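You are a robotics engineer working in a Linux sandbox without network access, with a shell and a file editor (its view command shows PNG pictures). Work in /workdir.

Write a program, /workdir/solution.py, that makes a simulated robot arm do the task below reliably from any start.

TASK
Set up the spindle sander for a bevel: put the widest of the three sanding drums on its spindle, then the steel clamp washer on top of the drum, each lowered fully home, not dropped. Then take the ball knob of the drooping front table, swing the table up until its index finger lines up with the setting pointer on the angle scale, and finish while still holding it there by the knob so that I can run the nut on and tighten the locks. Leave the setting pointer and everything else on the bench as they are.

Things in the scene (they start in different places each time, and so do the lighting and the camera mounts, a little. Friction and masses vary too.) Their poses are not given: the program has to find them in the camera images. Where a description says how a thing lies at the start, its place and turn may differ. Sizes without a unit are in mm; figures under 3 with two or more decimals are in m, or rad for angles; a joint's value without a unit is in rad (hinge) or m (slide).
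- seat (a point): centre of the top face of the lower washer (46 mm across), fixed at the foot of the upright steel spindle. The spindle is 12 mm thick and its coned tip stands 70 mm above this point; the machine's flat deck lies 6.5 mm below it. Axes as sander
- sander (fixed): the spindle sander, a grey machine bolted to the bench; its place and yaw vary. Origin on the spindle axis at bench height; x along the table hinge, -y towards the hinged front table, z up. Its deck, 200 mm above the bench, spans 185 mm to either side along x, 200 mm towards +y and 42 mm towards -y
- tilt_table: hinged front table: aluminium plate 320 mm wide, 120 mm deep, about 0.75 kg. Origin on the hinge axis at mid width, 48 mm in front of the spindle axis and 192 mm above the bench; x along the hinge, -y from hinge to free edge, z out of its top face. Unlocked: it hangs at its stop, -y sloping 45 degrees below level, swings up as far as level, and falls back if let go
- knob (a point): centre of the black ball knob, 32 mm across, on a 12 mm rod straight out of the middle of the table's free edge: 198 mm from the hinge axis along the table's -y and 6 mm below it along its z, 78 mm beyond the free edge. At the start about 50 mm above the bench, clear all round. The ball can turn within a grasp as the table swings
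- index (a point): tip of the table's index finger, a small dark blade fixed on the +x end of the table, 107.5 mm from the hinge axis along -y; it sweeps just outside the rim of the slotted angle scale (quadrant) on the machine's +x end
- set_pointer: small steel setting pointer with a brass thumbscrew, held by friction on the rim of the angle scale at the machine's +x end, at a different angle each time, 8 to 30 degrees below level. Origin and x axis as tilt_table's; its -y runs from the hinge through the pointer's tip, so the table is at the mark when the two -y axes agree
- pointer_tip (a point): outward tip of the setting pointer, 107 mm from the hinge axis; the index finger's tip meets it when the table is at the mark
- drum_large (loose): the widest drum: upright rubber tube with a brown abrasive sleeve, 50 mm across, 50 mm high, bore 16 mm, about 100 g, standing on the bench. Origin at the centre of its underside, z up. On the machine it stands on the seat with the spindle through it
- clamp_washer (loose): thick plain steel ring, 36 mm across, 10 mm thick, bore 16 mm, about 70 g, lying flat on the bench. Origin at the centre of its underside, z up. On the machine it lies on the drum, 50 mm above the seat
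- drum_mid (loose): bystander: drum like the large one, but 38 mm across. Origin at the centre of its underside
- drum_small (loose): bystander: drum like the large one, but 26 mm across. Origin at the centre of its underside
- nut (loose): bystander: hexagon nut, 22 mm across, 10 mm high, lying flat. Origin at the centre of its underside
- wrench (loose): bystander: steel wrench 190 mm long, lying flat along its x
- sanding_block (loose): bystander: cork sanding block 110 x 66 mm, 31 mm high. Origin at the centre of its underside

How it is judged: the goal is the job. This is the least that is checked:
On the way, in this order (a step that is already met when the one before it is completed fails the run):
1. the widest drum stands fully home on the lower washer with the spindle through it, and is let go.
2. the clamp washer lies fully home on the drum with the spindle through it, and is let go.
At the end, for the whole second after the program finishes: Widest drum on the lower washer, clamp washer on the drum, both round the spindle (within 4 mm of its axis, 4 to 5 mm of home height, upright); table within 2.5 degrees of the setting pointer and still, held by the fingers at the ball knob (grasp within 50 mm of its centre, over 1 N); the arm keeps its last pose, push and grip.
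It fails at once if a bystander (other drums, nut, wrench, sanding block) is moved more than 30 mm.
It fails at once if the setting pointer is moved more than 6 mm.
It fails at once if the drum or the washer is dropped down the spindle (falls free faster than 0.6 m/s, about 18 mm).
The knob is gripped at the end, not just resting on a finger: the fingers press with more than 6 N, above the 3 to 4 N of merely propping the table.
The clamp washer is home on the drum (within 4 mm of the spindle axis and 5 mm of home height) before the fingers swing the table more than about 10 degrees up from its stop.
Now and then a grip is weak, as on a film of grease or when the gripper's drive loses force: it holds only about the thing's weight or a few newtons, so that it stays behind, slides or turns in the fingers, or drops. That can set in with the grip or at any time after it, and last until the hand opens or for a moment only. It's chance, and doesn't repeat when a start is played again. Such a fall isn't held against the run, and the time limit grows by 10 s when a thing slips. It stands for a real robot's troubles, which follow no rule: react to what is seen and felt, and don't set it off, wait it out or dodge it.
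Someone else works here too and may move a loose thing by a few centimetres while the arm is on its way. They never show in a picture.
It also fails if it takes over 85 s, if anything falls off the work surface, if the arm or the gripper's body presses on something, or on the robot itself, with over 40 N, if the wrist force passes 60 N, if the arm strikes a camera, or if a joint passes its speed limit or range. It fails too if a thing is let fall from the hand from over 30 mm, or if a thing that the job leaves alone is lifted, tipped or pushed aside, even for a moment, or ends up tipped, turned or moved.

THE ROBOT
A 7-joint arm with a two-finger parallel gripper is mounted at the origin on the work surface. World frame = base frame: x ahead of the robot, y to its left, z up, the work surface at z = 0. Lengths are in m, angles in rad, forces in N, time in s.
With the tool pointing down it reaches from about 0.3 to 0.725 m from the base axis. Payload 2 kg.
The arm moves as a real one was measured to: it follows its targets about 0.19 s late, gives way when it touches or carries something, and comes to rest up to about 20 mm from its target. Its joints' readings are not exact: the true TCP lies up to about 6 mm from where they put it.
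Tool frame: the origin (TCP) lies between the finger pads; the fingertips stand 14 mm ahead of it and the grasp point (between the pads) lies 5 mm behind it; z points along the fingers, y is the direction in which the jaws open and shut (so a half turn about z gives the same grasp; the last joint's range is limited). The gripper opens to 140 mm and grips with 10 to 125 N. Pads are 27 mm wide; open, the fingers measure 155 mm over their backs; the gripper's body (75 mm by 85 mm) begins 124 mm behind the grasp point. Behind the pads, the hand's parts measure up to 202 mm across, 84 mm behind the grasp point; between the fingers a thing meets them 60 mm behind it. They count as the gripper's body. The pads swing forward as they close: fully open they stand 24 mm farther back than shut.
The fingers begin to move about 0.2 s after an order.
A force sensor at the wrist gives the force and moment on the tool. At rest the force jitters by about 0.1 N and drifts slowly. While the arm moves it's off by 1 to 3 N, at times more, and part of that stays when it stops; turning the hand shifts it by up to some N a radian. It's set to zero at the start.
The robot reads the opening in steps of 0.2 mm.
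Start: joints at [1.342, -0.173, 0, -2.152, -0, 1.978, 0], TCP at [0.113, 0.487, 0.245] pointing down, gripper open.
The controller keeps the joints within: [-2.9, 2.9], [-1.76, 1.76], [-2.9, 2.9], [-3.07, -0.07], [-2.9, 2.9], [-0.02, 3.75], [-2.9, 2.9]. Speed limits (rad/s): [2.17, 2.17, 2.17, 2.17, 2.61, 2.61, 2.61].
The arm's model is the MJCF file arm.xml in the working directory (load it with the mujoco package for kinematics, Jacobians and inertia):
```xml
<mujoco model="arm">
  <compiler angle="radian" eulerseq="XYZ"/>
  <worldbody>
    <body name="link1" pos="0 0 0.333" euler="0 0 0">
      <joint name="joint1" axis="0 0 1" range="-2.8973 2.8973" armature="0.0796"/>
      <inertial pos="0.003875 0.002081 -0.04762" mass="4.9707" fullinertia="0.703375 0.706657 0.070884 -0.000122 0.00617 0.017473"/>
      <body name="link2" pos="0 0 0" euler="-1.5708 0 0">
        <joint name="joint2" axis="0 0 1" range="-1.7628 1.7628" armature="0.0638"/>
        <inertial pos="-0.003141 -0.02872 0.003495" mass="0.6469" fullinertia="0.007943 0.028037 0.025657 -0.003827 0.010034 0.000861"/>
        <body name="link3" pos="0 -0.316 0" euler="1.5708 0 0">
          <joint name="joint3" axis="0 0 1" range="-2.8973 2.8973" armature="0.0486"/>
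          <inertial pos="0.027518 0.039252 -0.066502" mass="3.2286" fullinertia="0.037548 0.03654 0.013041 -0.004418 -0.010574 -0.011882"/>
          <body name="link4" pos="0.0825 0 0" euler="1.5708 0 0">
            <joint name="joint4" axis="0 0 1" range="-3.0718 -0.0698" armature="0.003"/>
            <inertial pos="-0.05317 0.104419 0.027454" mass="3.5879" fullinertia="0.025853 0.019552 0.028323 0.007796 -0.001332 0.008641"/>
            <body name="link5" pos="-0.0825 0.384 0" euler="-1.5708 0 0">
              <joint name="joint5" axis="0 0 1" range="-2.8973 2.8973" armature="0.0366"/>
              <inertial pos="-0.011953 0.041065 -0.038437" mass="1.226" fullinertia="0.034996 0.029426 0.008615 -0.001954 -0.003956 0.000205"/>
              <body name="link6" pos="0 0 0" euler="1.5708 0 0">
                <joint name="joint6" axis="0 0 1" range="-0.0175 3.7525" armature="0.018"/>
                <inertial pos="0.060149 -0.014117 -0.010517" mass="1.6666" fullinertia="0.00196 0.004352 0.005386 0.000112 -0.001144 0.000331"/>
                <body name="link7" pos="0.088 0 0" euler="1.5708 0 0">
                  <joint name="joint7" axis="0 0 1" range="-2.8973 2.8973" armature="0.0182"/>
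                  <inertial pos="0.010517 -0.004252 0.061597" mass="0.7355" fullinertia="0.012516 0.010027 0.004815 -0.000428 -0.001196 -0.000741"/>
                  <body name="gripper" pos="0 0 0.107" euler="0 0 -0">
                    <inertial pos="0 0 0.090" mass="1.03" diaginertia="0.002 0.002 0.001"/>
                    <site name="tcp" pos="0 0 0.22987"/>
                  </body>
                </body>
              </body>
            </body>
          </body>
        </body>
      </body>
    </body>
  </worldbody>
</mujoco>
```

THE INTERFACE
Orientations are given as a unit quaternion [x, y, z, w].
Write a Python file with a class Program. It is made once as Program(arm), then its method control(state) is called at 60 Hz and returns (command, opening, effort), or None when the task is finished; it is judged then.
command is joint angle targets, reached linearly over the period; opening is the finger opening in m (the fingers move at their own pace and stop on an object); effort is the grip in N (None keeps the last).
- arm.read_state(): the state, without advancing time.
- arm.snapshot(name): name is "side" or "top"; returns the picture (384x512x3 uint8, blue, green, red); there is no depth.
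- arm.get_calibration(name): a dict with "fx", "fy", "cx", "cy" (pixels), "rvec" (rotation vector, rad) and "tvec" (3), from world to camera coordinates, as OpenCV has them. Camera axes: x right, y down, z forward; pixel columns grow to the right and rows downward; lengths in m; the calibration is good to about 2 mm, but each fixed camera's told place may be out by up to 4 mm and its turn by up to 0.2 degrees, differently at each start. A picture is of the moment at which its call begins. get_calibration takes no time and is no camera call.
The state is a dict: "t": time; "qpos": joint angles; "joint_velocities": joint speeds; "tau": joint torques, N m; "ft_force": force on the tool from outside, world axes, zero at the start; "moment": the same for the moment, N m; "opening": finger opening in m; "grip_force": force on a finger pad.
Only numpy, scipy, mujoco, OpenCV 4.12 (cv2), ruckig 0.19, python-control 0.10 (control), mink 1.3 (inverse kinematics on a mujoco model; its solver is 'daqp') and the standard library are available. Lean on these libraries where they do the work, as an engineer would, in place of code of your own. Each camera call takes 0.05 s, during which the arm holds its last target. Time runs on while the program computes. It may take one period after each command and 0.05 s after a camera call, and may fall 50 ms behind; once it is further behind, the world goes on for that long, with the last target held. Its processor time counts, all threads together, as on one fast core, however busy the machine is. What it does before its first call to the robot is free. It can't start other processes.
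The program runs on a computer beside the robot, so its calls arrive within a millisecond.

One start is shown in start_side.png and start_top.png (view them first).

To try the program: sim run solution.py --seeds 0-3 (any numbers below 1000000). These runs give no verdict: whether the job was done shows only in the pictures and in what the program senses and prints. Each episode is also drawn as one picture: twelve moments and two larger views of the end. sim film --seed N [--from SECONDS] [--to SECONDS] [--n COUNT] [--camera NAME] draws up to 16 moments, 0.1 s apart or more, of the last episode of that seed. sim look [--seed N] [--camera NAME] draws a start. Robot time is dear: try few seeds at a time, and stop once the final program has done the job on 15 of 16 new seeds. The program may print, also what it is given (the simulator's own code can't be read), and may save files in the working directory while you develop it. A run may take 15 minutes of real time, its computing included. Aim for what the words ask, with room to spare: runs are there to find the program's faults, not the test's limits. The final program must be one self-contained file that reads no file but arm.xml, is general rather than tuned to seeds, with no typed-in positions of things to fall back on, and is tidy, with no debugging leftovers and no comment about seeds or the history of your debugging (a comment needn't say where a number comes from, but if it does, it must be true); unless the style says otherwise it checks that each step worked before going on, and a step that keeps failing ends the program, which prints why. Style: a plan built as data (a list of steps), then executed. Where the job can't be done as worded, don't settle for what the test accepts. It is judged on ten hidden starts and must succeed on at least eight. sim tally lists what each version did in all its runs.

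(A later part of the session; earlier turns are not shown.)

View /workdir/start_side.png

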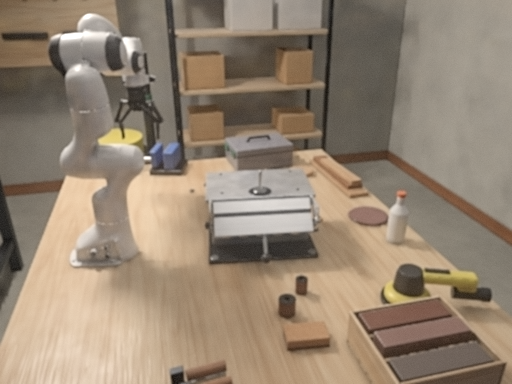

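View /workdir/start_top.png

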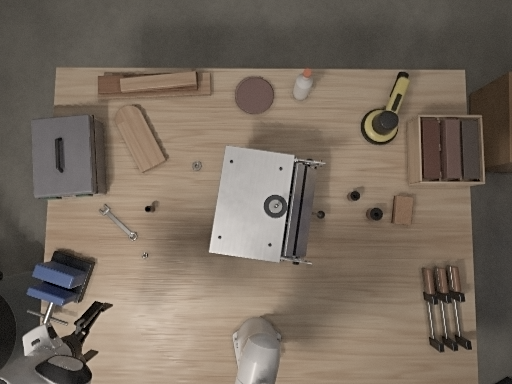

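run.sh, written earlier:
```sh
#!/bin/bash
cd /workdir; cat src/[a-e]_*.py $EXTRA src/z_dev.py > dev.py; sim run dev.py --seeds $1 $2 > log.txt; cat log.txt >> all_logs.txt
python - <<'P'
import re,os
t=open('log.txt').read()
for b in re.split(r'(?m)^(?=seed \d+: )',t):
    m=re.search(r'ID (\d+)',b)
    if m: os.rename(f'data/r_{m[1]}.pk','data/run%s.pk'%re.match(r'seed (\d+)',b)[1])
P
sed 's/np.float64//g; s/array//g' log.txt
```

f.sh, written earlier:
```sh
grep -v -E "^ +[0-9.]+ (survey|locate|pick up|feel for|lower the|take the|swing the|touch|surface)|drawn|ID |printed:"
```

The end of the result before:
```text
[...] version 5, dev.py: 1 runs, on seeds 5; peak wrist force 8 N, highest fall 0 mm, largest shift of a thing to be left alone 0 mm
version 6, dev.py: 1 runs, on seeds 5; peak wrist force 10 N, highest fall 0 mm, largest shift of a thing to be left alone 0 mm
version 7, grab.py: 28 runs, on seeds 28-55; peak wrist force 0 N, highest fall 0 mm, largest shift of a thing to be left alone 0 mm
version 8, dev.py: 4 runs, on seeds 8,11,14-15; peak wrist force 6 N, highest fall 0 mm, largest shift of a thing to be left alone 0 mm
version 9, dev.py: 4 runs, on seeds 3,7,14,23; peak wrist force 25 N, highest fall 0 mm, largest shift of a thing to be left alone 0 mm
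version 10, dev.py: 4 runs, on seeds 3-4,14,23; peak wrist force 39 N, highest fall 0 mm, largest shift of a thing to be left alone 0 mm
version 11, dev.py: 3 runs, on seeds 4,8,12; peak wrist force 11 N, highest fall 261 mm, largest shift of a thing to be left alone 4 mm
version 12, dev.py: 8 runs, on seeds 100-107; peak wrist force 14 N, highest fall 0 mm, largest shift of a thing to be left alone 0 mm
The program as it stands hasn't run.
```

```bash
cd /workdir && ./run.sh 103,108-110 | sh f.sh
```

```text
seed 103: ran (39.78 s, 0.54 s of it while the program computed)
  peaks (forces smoothed over 0.04 s; joint_speed as a share of its limit): {'wrist_N': 10.61, 'joint_speed': 0.49}; upsets: ['drum_large was moved 18 mm at 3.3 s']
    3.8 moved [  0.5 -18.    0. ]
    13.8 centre [  3.502   0.667 283.052] [2.475 0.363 0.   ]
    17.5 seat [3.726 0.745 1.493] [-1.989  0.502  6.695]
    20.4 moved [-1.  -0.5  0. ]
    28.1 centre [  3.502   4.406 265.578] [2.319 0.354 1.493]
    30.4 seat [ 3.596  4.425 -2.117] [-2.11  -0.037  6.721]
    The pointer is 11.9 degrees below level (confidence 1.00).
    35.0 knob 0.028413 60.185730904340744 [-2.738  0.147  5.124] [-0.862 -0.372  0.605]
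    38.2 swing [11.936 11.694 11.81 ] [-0.888 -1.079 -4.396] 59.08536896109581
    Drum and washer are home; holding the table at the mark.
seed 108: ran (39.71 s, 0.82 s of it while the program computed)
  peaks (forces smoothed over 0.04 s; joint_speed as a share of its limit): {'wrist_N': 10.8, 'joint_speed': 0.51}; upsets: ['drum_large was moved 27 mm at 3.2 s']
    3.7 moved [-15.5 -23.    0. ]
    14.1 centre [  3.081  -1.232 283.051] [ 2.187 -0.133  0.   ]
    17.9 seat [ 3.339 -0.988  1.863] [-1.94   0.029  6.058]
    20.8 moved [0.5 0.  0. ]
    28.5 centre [  3.081  -1.725 266.015] [ 2.374 -0.198  1.863]
    30.8 seat [ 3.263 -1.622 -2.394] [-1.745  0.264  6.599]
    The pointer is 10.9 degrees below level (confidence 1.00).
    35.4 knob 0.028413 60.65513223409653 [-2.025  0.578  3.872] [-0.379 -0.022  0.644]
    38.1 swing [10.937 10.651 11.071] [-0.72  -0.456 -4.698] 59.59357291460037
    Drum and washer are home; holding the table at the mark.
seed 109: ran (40.37 s, 0.53 s of it while the program computed)
  peaks (forces smoothed over 0.04 s; joint_speed as a share of its limit): {'wrist_N': 11.57, 'joint_speed': 0.57}
    3.8 moved [-0.5 -0.   0. ]
    14.5 centre [  6.652  -4.907 285.937] [ 5.337 -1.123  0.   ]
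    18.3 seat [ 6.762 -4.571  1.319] [-1.689  0.241  6.188]
    21.4 moved [0.5 0.5 0. ]
    29.7 centre [  6.652  -5.718 265.83 ] [ 6.439 -2.334  1.319]
    32.0 seat [ 6.847 -5.854 -1.103] [-2.1   -0.185  6.627]
    The pointer is 12.6 degrees below level (confidence 0.99).
    36.6 knob 0.028413 61.475479155778885 [-2.101 -0.191  3.269] [-1.759 -0.116  0.593]
    38.8 swing [12.632 12.361 13.187] [ 0.565 -0.837 -4.974] 60.49573257565498
    Drum and washer are home; holding the table at the mark.
seed 110: ran (40.39 s, 0.54 s of it while the program computed)
  peaks (forces smoothed over 0.04 s; joint_speed as a share of its limit): {'wrist_N': 10.03, 'joint_speed': 0.53}
    4.1 moved [0. 0. 0.]
    15.2 centre [ 11.16   -5.448 283.854] [ 8.56 -0.21  0.  ]
    19.0 seat [11.542 -5.18   1.988] [-1.941  0.258  6.471]
    22.1 moved [0. 0. 0.]
    29.7 centre [ 11.16    0.727 266.342] [ 8.73  -0.122  1.988]
    31.9 seat [11.095  0.693 -1.3  ] [-2.196  0.744  7.192]
    The pointer is 28.9 degrees below level (confidence 1.00).
    36.4 knob 0.028413 60.15807643532753 [-0.591  0.131  1.743] [ 0.311 -0.156  0.667]
    38.8 swing [28.899 28.698 28.921] [-1.306  0.649 -4.074] 59.55149665474892
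    Drum and washer are home; holding the table at the mark.
4 run
```

```bash
cd /workdir && sed 's/^COND=.*/COND=lambda part,p: part is WASHER and p[2]>.25 and abs(p[1])<.06 and p[2]<.275/' x2.py > x3.py && EXTRA=x3.py ./run.sh 111 | grep -v -E "drawn|ID "
```

```text
seed 111: ran (51.66 s, 0.86 s of it while the program computed)
  peaks (forces smoothed over 0.04 s; joint_speed as a share of its limit): {'wrist_N': 9.06, 'joint_speed': 0.53}
  printed:
    0.0 survey the bench
    0.1 locate the drum
    0.1 grasp ((-0.05000764281648726), ([0.45 , 0.309, 0.   , 1.472, 0.   ]), 0.086, ([0.097, 0.068, 0.018]))
    3.6 moved [0. 0. 0.]
    3.6 pick up the drum
    3.6 grasp ((-0.05000766545936841), ([0.45 , 0.309, 0.   , 1.472, 0.   ]), 0.086, ([0.095, 0.068, 0.018]))
    6.1 surface 1.8320547107380531
    7.6 gripped 0.047817 44.645895757712424 0.025651108211604795 [0.45  0.309 0.   ] [0.45  0.309 0.    1.472 0.   ]
    7.9 feel for the spindle with the drum
    11.6 touch [ -0.357  28.998 283.205] [-0.334  1.148  0.538]
    13.9 touch [-27.673  -2.368 283.124] [-1.141  0.115  0.802]
    13.9 centre [  3.322  -1.783 283.151] [2.528 0.112 0.   ]
    15.0 lower the drum home
    17.7 seat [ 3.382 -1.404  1.461] [-3.061  0.254  6.49 ]
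    18.6 locate the washer
    18.6 grasp ((-0.0510438389769514), ([ 0.412, -0.498,  0.   , -0.219,  0.   ]), 0.072, ([0.044, 0.224, 0.018]))
    21.0 share drum -0.11262843 0.78906155
    21.0 moved [0.  0.5 0. ]
    21.0 pick up the washer
    21.0 grasp ((-0.05103493289663754), ([ 0.412, -0.497,  0.   , -0.218,  0.   ]), 0.072, ([0.044, 0.223, 0.018]))
    23.3 surface 2.3807018052007436
    24.6 gripped 0.031647 45.71973802992261 0.00199754413489695 [ 0.412 -0.497  0.   ] [ 0.414 -0.497  0.    -0.218  0.   ]
    24.8 feel for the spindle with the washer
    27.7 INJECT [0.002 0.042 0.273]
    28.0 s: could not feel for the spindle with the washer: the grip has gone weak.
    28.1 s: could not locate the washer: it slipped out of the fingers.
    29.1 locate the washer
    29.1 grasp ((-0.05103493289663754), ([ 0.412, -0.497,  0.   , -0.218,  0.   ]), 0.072, ([0.044, 0.223, 0.018]))
    31.5 share drum -0.10342843 0.78906155
    31.5 share washer -0.103432655 0.78906155
    31.5 pick up the washer
    31.5 grasp ((-0.05280624656732673), ([0.475, 0.073, 0.2  , 1.441, 0.   ]), 0.072, ([0.041, 0.997, 0.018]))
    35.7 surface 201.83446552789894
    37.0 gripped 0.032571 44.93614201833225 0.0015557492349960456 [0.475 0.073 0.2  ] [0.477 0.073 0.2   1.441 0.   ]
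    37.2 feel for the spindle with the washer
    40.1 touch [  3.308  23.585 265.579] [-0.265  1.315  0.32 ]
    40.1 centre [  3.322  -0.415 265.517] [2.577 0.099 1.461]
    41.0 lower the washer home
    42.2 seat [ 3.392 -0.581 -0.33 ] [-2.234  0.491  7.275]
    43.1 take the knob
    The pointer is 10.4 degrees below level (confidence 1.00).
    44.8 second 10.511599815654185 10.265828242995692
    44.8 share washer 0.86690813 0.78906155
    46.8 knob 0.028413 60.55600047111511 [-0.46   0.167  1.661] [ 0.545 -0.229  0.65 ]
    46.8 swing the table to the mark
    50.0 swing [10.354 10.123 10.245] [-1.136 -0.55  -4.567] 59.73496466875076
    Drum and washer are home; holding the table at the mark.
1 run
```

```bash
cd /workdir && cp -r src src_dev_backup && python - <<'P'
import re,glob
t=''.join(open(f).read() for f in sorted(glob.glob('src/[a-e]_*.py')))
def rep(a,b):
    global t
    assert t.count(a)==1,(t.count(a),a)
    t=t.replace(a,b)
rep('''        if part in self.seen and self.seen[part][0][2] == foot[2]:
            log("moved", (foot - self.seen[part][0]) * 1000)
''','''        if part in self.seen and self.seen[part][0][2] == foot[2]:
''')
rep("        if part is WASHER: self.is_home(DRUM, image)\n","")
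t=re.sub(r'(?m)^ +log\(.*\n','',t)
# grasp planner
rep('def plan_grasp(sander, distance, foot, radius, tip_z, yaws, tilts):\n    """The (pose, opening) round a round thing that leaves the hand the most room."""',
    'def plan_grasp(sander, distance, foot, radius):\n    """The (pose, opening) astride a round thing that leaves the hand the most room."""\n    yaws = np.arctan2(foot[1], foot[0]) + np.arange(-0.7, np.pi - 0.7, np.radians(6))')
rep("        for tilt in tilts:\n","        for tilt in np.radians([0, -6, 6, -12, 12]):\n")
rep('''            tips = foot + tip_z * UP
            hand = tips + hand_outline(opening) @ axes
            above = hand[..., 2] > foot[2] + 0.03
            machine = np.where(above, sander.clearance(hand), 1) if foot[2] < DECK_Z else 1 + 0 * above
            room = np.c_[distance(tips + pads @ axes)''','''            hand = foot + hand_outline(opening) @ axes
            beside_machine = (hand[..., 2] > 0.03) & (foot[2] < DECK_Z)
            machine = np.where(beside_machine, sander.clearance(hand), 1)
            room = np.c_[distance(foot + pads @ axes)''')
rep("np.r_[tips, yaws[score.argmax()], tilt], opening, room[score.argmax()])","np.r_[foot, yaws[score.argmax()], tilt], opening)")
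rep("return best[1:3]","return best[1:]")
rep('''        azimuth = np.arctan2(foot[1], foot[0])
        yaws = azimuth + np.arange(-0.7, np.pi - 0.7, np.radians(6))
        tilts = np.radians([0, -6, 6, -12, 12])
        return plan_grasp(self.sander, self.view.distances(taken), foot, part.radius, 0.0, yaws, tilts)''',
'''        return plan_grasp(self.sander, self.view.distances(taken), foot, part.radius)''')
# parking poses
rep('''            side = 1 if self.robot.pose[1] > -0.15 else -1
            yield from self.travel(np.array([0.2, 0.45 * side, TRAVEL_Z, side + 0.5, 0.0]))
''','''            yield from self.travel(PARK_LEFT if self.robot.pose[1] > -0.15 else PARK_RIGHT)
''')
rep('''SPARE_PLACE = (0.0, 0.12, 0.0)      # on the deck, for setting a part down to grip it afresh
''','''SPARE_PLACE = (0.0, 0.12, 0.0)      # on the deck, for setting a part down to grip it afresh
# Poses in which the arm leaves the bench in view of the top camera.
PARK_LEFT, PARK_RIGHT = np.array([[0.2, 0.45, TRAVEL_Z, 1.5, 0.0], [0.2, -0.45, TRAVEL_Z, -0.5, 0.0]])
''')
rep('''                level, above = DECK_Z, TIP_Z + self.hang + 0.02
                yield from self.travel(np.r_[self.sander.world(SPARE_PLACE)[:2], above, robot.pose[3:]], CARRY, above)
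''','''                level, above = DECK_Z, TIP_Z + self.hang + 0.045    # it may have slid down in the fingers
                spare = np.r_[self.sander.world(SPARE_PLACE)[:2], above, robot.pose[3:]]
                yield from self.travel(within_reach(spare), CARRY, above)
''')
rep('''        yield from robot.wait(0.05)
        if abs(self.felt_angle()''','''        print(f"The table is at {np.degrees(self.felt_angle()):.1f} degrees by feel, "
              f"{np.degrees(seen):.1f} by camera; grip {robot.state['grip_force']:.0f} N.")
        yield from robot.wait(0.05)
        if abs(self.felt_angle()''')
rep('''            failures[step.name] += 1
            print(f"{job.robot.state['t']:.1f} s: could not {step.name}: {why}.")
            if failures[step.name] >= MAX_FAILURES:
''','''            failed = "put things down and back off" if upset else step.name
            failures[failed] += 1
            print(f"{job.robot.state['t']:.1f} s: could not {failed}: {why}.")
            if failures[failed] >= MAX_FAILURES:
''')
rep("they swing on 100 mm links","they swing as if on 100 mm links")
rep("    The arm's own impedance law, its delay and its joint friction were fitted to logged motion.\n",
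    "    It inverts a model of the arm's impedance law, delay and joint friction that matches logged motion.\n")
rep('''        self.aim(self.pose, NEAR)
        self.servo''','''        self.arrived = False
        self.aim(self.pose, NEAR)
        self.servo''')
rep('''        fits.sort(key=lambda fit: -fit[0] - 0.3 * (last_foot is not None and np.linalg.norm(fit[1] - last_foot) < 0.055))
''','''
        def merit(fit):
            return fit[0] + 0.3 * (last_foot is not None and np.linalg.norm(fit[1] - last_foot) < 0.055)

''')
rep("        for rating, foot in fits:\n            on_drum","        for rating, foot in sorted(fits, key=merit, reverse=True):\n            on_drum")
t=t.rstrip('\n')+'\n'
open('solution.py','w').write(t)
P
awk 'length>120{print FILENAME": "FNR": "length}' solution.py; grep -n -i -E "log\(\"|seed|debug" solution.py; python -m pyflakes solution.py 2>&1 | head; python -c "import ast;ast.parse(open('solution.py').read())"; wc -l solution.py; grep -n -B3 "^# -----" solution.py; for n in Counter deque dataclass gaussian_filter1d map_coordinates least_squares ConvexHull cdist Rotation logsumexp ndtr LOOK_Z IMAGE_SHAPE KNOB_RADIUS DRUM_RADII; do echo $n $(grep -c $n solution.py); done
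```

```bash
cd /workdir && sim run solution.py --seeds 200-203 | tee -a final_logs.txt
```

```text
1223 solution.py
76-    return np.arange(-reach, reach + step / 2, step)
77-
78-
79:# ---------------------------------------------------------------- vision
--
372-        return lookup
373-
374-
375:# ---------------------------------------------------------------- the pointer and the table's angle
--
543-    return np.mean([np.interp(seen - shift, [row(y, z, a) for a in angles], angles) for seen, y, z in readings])
544-
545-
546:# ---------------------------------------------------------------- the arm
--
806-        self.held_width, self.min_grip = openings[-1], effort / 4
807-
808-
809:# ---------------------------------------------------------------- the job
Counter 2
deque 4
dataclass 5
gaussian_filter1d 3
map_coordinates 2
least_squares 2
ConvexHull 2
cdist 4
Rotation 2
logsumexp 2
ndtr 2
LOOK_Z 3
IMAGE_SHAPE 3
KNOB_RADIUS 4
DRUM_RADII 2
```

```text
seed 200: ran (41.36 s, 0.64 s of it while the program computed)
  peaks (forces smoothed over 0.04 s; joint_speed as a share of its limit): {'wrist_N': 7.47, 'joint_speed': 0.69}
  printed:
    The pointer is 19.6 degrees below level (confidence 0.98).
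    The table is at 19.3 degrees by feel, 19.6 by camera; grip 59 N.
    Drum and washer are home; holding the table at the mark.
seed 201: ran (40.09 s, 0.53 s of it while the program computed)
  peaks (forces smoothed over 0.04 s; joint_speed as a share of its limit): {'wrist_N': 10.53, 'joint_speed': 0.47}
  printed:
    The pointer is 16.6 degrees below level (confidence 0.67).
    The table is at 16.3 degrees by feel, 16.6 by camera; grip 61 N.
    Drum and washer are home; holding the table at the mark.
seed 202: ran (41.79 s, 0.62 s of it while the program computed)
  peaks (forces smoothed over 0.04 s; joint_speed as a share of its limit): {'wrist_N': 10.58, 'joint_speed': 0.7}
  printed:
    The pointer is 23.9 degrees below level (confidence 1.00).
    The table is at 23.6 degrees by feel, 23.9 by camera; grip 61 N.
    Drum and washer are home; holding the table at the mark.
seed 203: ran (42.23 s, 0.62 s of it while the program computed)
  peaks (forces smoothed over 0.04 s; joint_speed as a share of its limit): {'wrist_N': 9.61, 'joint_speed': 0.69}; upsets: ['drum_large was moved 23 mm at 4.8 s']
  printed:
    The pointer is 26.6 degrees below level (confidence 0.99).
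    The table is at 26.4 degrees by feel, 26.3 by camera; grip 59 N.
    Drum and washer are home; holding the table at the mark.
seed 200 drawn, picture: /workdir/pics/film_92_200.png
seed 201 drawn, picture: /workdir/pics/film_92_201.png
seed 202 drawn, picture: /workdir/pics/film_92_202.png
seed 203 drawn, picture: /workdir/pics/film_92_203.png
4 run
```

View /workdir/pics/film_92_201.png

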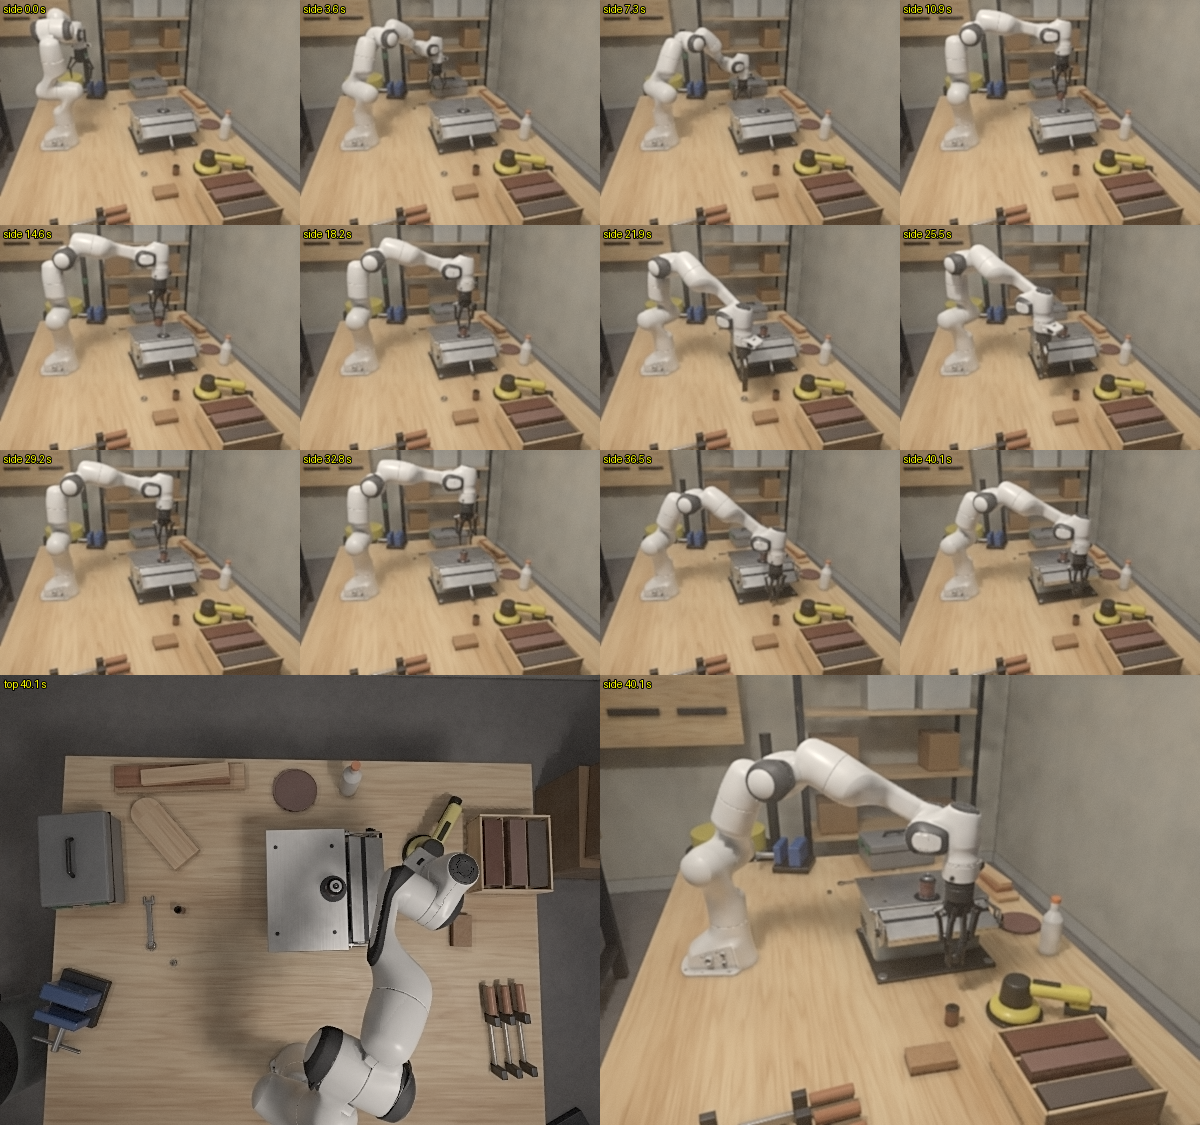

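```bash
cd /workdir && cat > zoom.py <<'P'
import sys,glob,cv2,numpy as np
rows=[]
for s in sys.argv[1:]:
    f=sorted(glob.glob(f'pics/film_*_{s}.png'))[-1]; im=cv2.imread(f)
    top=im[675:,:600]; side=im[675:,600:]
    a=cv2.resize(top[125:235,300:420],None,fx=4,fy=4,interpolation=cv2.INTER_CUBIC)
    b=cv2.resize(side[190:300,300:450],None,fx=4,fy=4,interpolation=cv2.INTER_CUBIC)
    r=np.hstack([a,b]); cv2.putText(r,s,(5,25),0,.8,(0,255,255),2); rows.append(r)
rows+= [rows[0]*0]*(len(rows)%2)
cv2.imwrite('pics/z.png',np.vstack([np.hstack(rows[i:i+2]) for i in range(0,len(rows),2)]))
P
python zoom.py 200 201 202 203
```

View /workdir/pics/z.png

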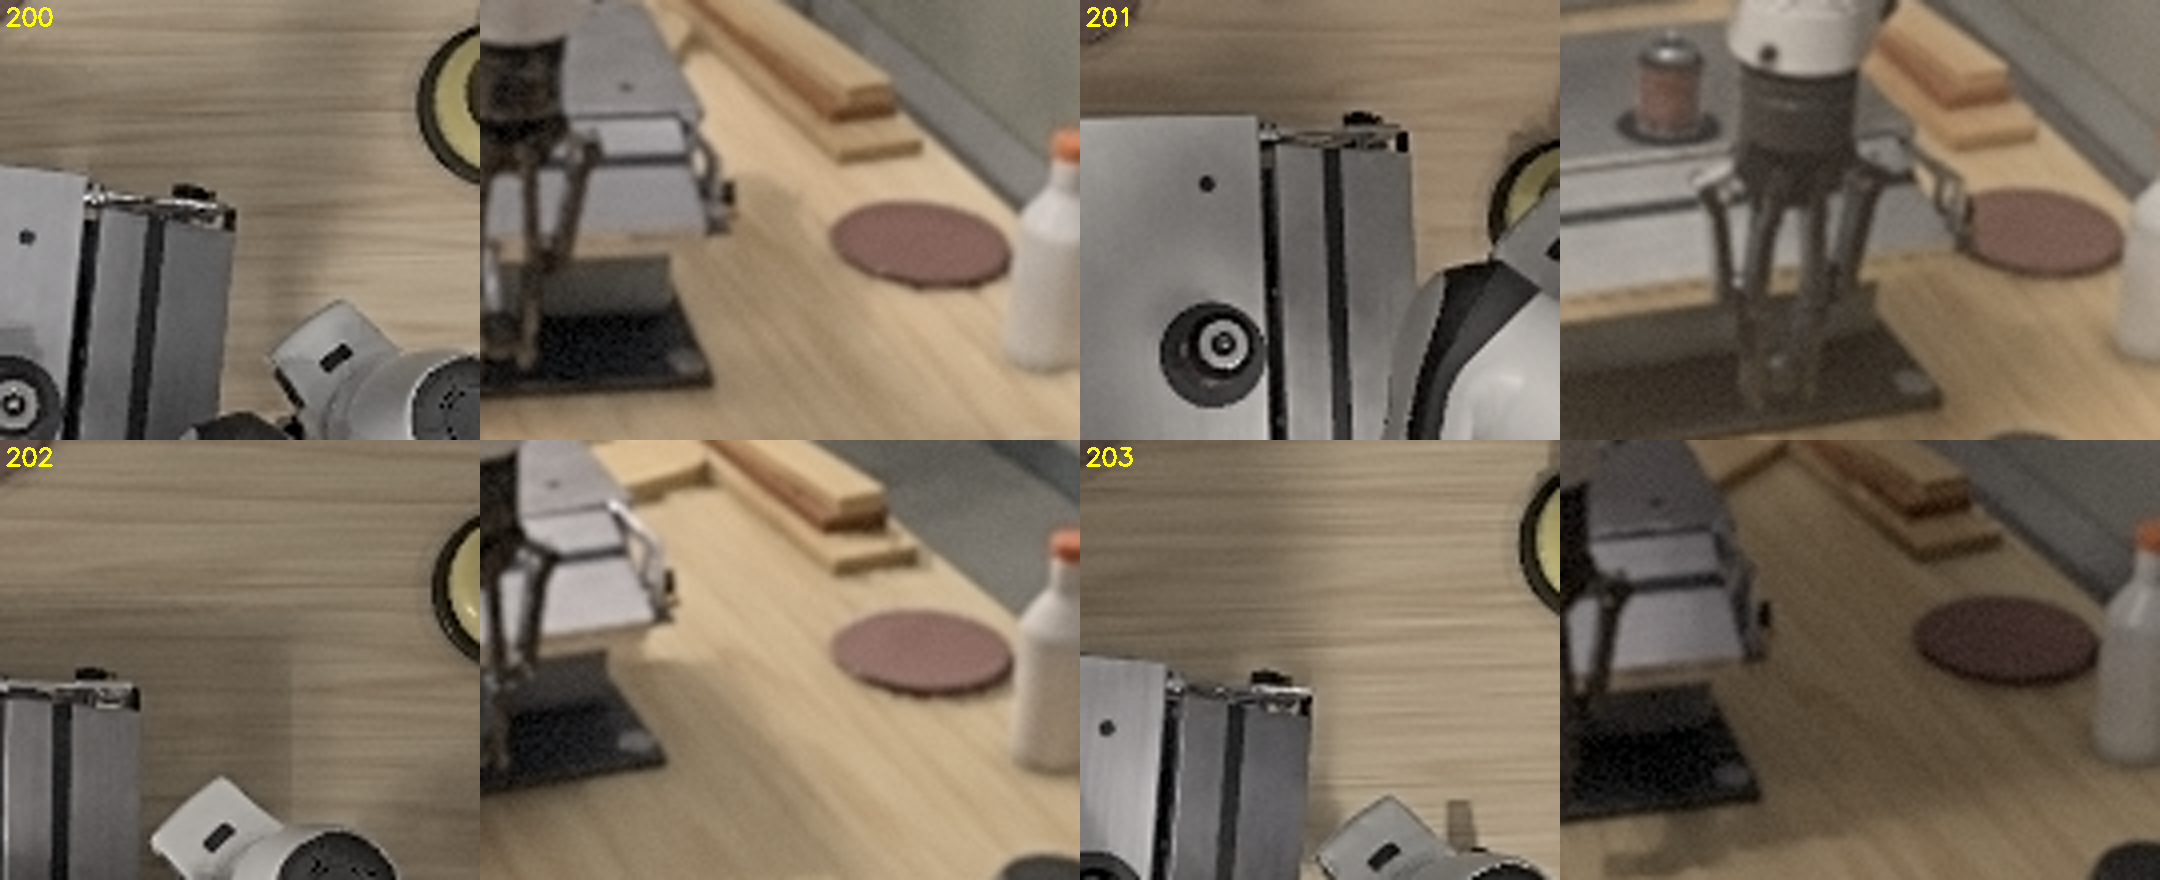

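```bash
cd /workdir && cat grab.py lib.py; ls *.py; ls data | head -100 | tr '\n' ' '; grep -h "confidence" all_logs.txt
```

```text
import numpy as np, pickle, time, os, glob
class Program:
    def __init__(s, arm):
        s.arm=arm
    def control(s, st):
        a=s.arm
        d={'st':st}
        for n in('side','top'):
            d[n]=[a.snapshot(n) for _ in range(16 if n=="side" else 4)]
            d[n+'_cal']=a.get_calibration(n)
        k=int(abs(d["top_cal"]["tvec"][0])*1e8)
        pickle.dump(d,open(f'data/h{k}.pkl','wb'))
        print(k)
        return None
import pickle,glob,time,sys
for f in sorted(glob.glob('src/[a-e]_*.py')): exec(open(f).read())
def log(*a): pass
np.set_printoptions(precision=3, suppress=True, linewidth=200)
def run(k): return pickle.load(open(f'data/run{k}.pk','rb'))
a1.py
a2.py
dev.py
e1.py
e10.py
e11.py
e2.py
e3.py
e4.py
e5.py
e6.py
e7.py
e8.py
e9.py
fit.py
genp.py
gp.py
gp2.py
grab.py
lib.py
ls.py
o.py
p1.py
p2.py
p3.py
p4.py
p5.py
pl.py
q1.py
q2.py
q3.py
q4.py
s2.py
s3.py
show.py
solution.py
t1.py
v.py
v2.py
x1.py
x2.py
x3.py
zoom.py
F.pk S.pk cs.pk g0.pkl g1.pkl g10.pkl g11.pkl g12.pkl g13.pkl g14.pkl g15.pkl g16.pkl g17.pkl g18.pkl g19.pkl g2.pkl g20.pkl g21.pkl g22.pkl g23.pkl g24.pkl g25.pkl g26.pkl g27.pkl g28.pkl g29.pkl g3.pkl g30.pkl g31.pkl g32.pkl g33.pkl g34.pkl g35.pkl g36.pkl g37.pkl g38.pkl g39.pkl g4.pkl g40.pkl g41.pkl g42.pkl g43.pkl g44.pkl g45.pkl g46.pkl g47.pkl g48.pkl g49.pkl g5.pkl g50.pkl g51.pkl g52.pkl g53.pkl g54.pkl g55.pkl g6.pkl g7.pkl g8.pkl g9.pkl hyp.pk hyp2.pk hyp2_old.pk poses.pk poses2.pk prep.pk run100.pk run101.pk run102.pk run103.pk run104.pk run105.pk run106.pk run107.pk run108.pk run109.pk run11.pk run110.pk run111.pk run12.pk run14.pk run15.pk run23.pk run3.pk run4.pk run5.pk run7.pk run8.pk runL12.pk runL4.pk runW8.pk t1.pk     The pointer is 20.3 degrees below level (confidence 1.00).
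    The pointer is 28.5 degrees below level (confidence 0.90).
    The pointer is 20.6 degrees below level (confidence 1.00).
    The pointer is 19.6 degrees below level (confidence 0.87).
    The pointer is 20.4 degrees below level (confidence 1.00).
    The pointer is 28.1 degrees below level (confidence 1.00).
    The pointer is 22.8 degrees below level (confidence 0.99).
    The pointer is 29.5 degrees below level (confidence 1.00).
    The pointer is 19.5 degrees below level (confidence 1.00).
    The pointer is 13.4 degrees below level (confidence 1.00).
    The pointer is 9.2 degrees below level (confidence 1.00).
    The pointer is 10.1 degrees below level (confidence 1.00).
    The pointer is 9.4 degrees below level (confidence 1.00).
    The pointer is 11.9 degrees below level (confidence 1.00).
    The pointer is 10.9 degrees below level (confidence 1.00).
    The pointer is 12.6 degrees below level (confidence 0.99).
    The pointer is 28.9 degrees below level (confidence 1.00).
    The pointer is 10.4 degrees below level (confidence 1.00).
```

```bash
cd /workdir && export OMP_NUM_THREADS=1 OPENBLAS_NUM_THREADS=1 && sim run grab.py --seeds 201 | head -5 && mv data/h*.pkl data/k201.pkl && cat > e12.py <<'P'
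from lib import *
import matplotlib; matplotlib.use('Agg'); import matplotlib.pyplot as plt
out=[]
for f in ['data/k201.pkl']+[f'data/g{i}.pkl' for i in range(56)]:
    d=pickle.load(open(f,'rb'))
    top,side=Camera(d['top_cal'],TOP_ZOOM),Camera(d['side_cal'])
    T,S=(np.mean(d[n],0,dtype=np.float32) for n in('top','side'))
    s=find_sander(top,T); align_side(side,S,s)
    pts=scale_arc(s,0.2,0.1,np.radians(np.arange(8,31,2))); c=side.sample(S,pts)
    red=(c[:,1]/c[:,2]<.72).mean()
    a,b=weigh_pointer(side,S,s,FROM_SIDE),weigh_pointer(top,T,s,FROM_TOP)
    m,ch=pointer_angle(1.2*a+.8*b)
    if red>0 or ch<.8: out.append((f,S,T,side,top,s,a,b,m,ch,red)); print(f,red,np.degrees(m),ch)
n=min(len(out),8)
fig,ax=plt.subplots(3,n,figsize=(3*n,10),squeeze=False)
for i,(f,S,T,side,top,s,a,b,m,ch,red) in enumerate(out[:n]):
    for j,(cam,I,x) in enumerate(((side,S,.185),(top,T,.187))):
        p=cam.project(scale_arc(s,x,.1,m))[0]; q=cam.project(scale_arc(s,x,.1,np.radians(19)))[0]
        ax[j,i].imshow(np.clip(I[...,::-1]/np.percentile(I,99),0,1),interpolation='lanczos'); ax[j,i].set_xlim(q[0]-14,q[0]+14); ax[j,i].set_ylim(q[1]+16,q[1]-16)
        ax[j,i].plot(*(p+([6,0] if j==0 else [0,-6])),'c<' if j==0 else 'cv'); ax[j,i].axis('off')
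    ax[0,i].set_title(f'{f[5:]} {np.degrees(m):.1f} {ch:.2f}')
    ax[2,i].plot(np.degrees(ANGLES),a,np.degrees(ANGLES),b)
plt.tight_layout(); plt.savefig('pics/a.png',dpi=80)
P
python e12.py
```

View /workdir/pics/a.png

```text
seed 201: ran (2.3 s)
  peaks (forces smoothed over 0.04 s; joint_speed as a share of its limit): {'wrist_N': 0.03, 'joint_speed': 0.0}
  printed:
    562562
1 run
Traceback (most recent call last):
  File "/workdir/e12.py", line 15, in <module>
    fig,ax=plt.subplots(3,n,figsize=(3*n,10),squeeze=False)
           ~~~~~~~~~~~~^^^^^^^^^^^^^^^^^^^^^^^^^^^^^^^^^^^^
ValueError: Number of columns must be a positive integer, not 0
```

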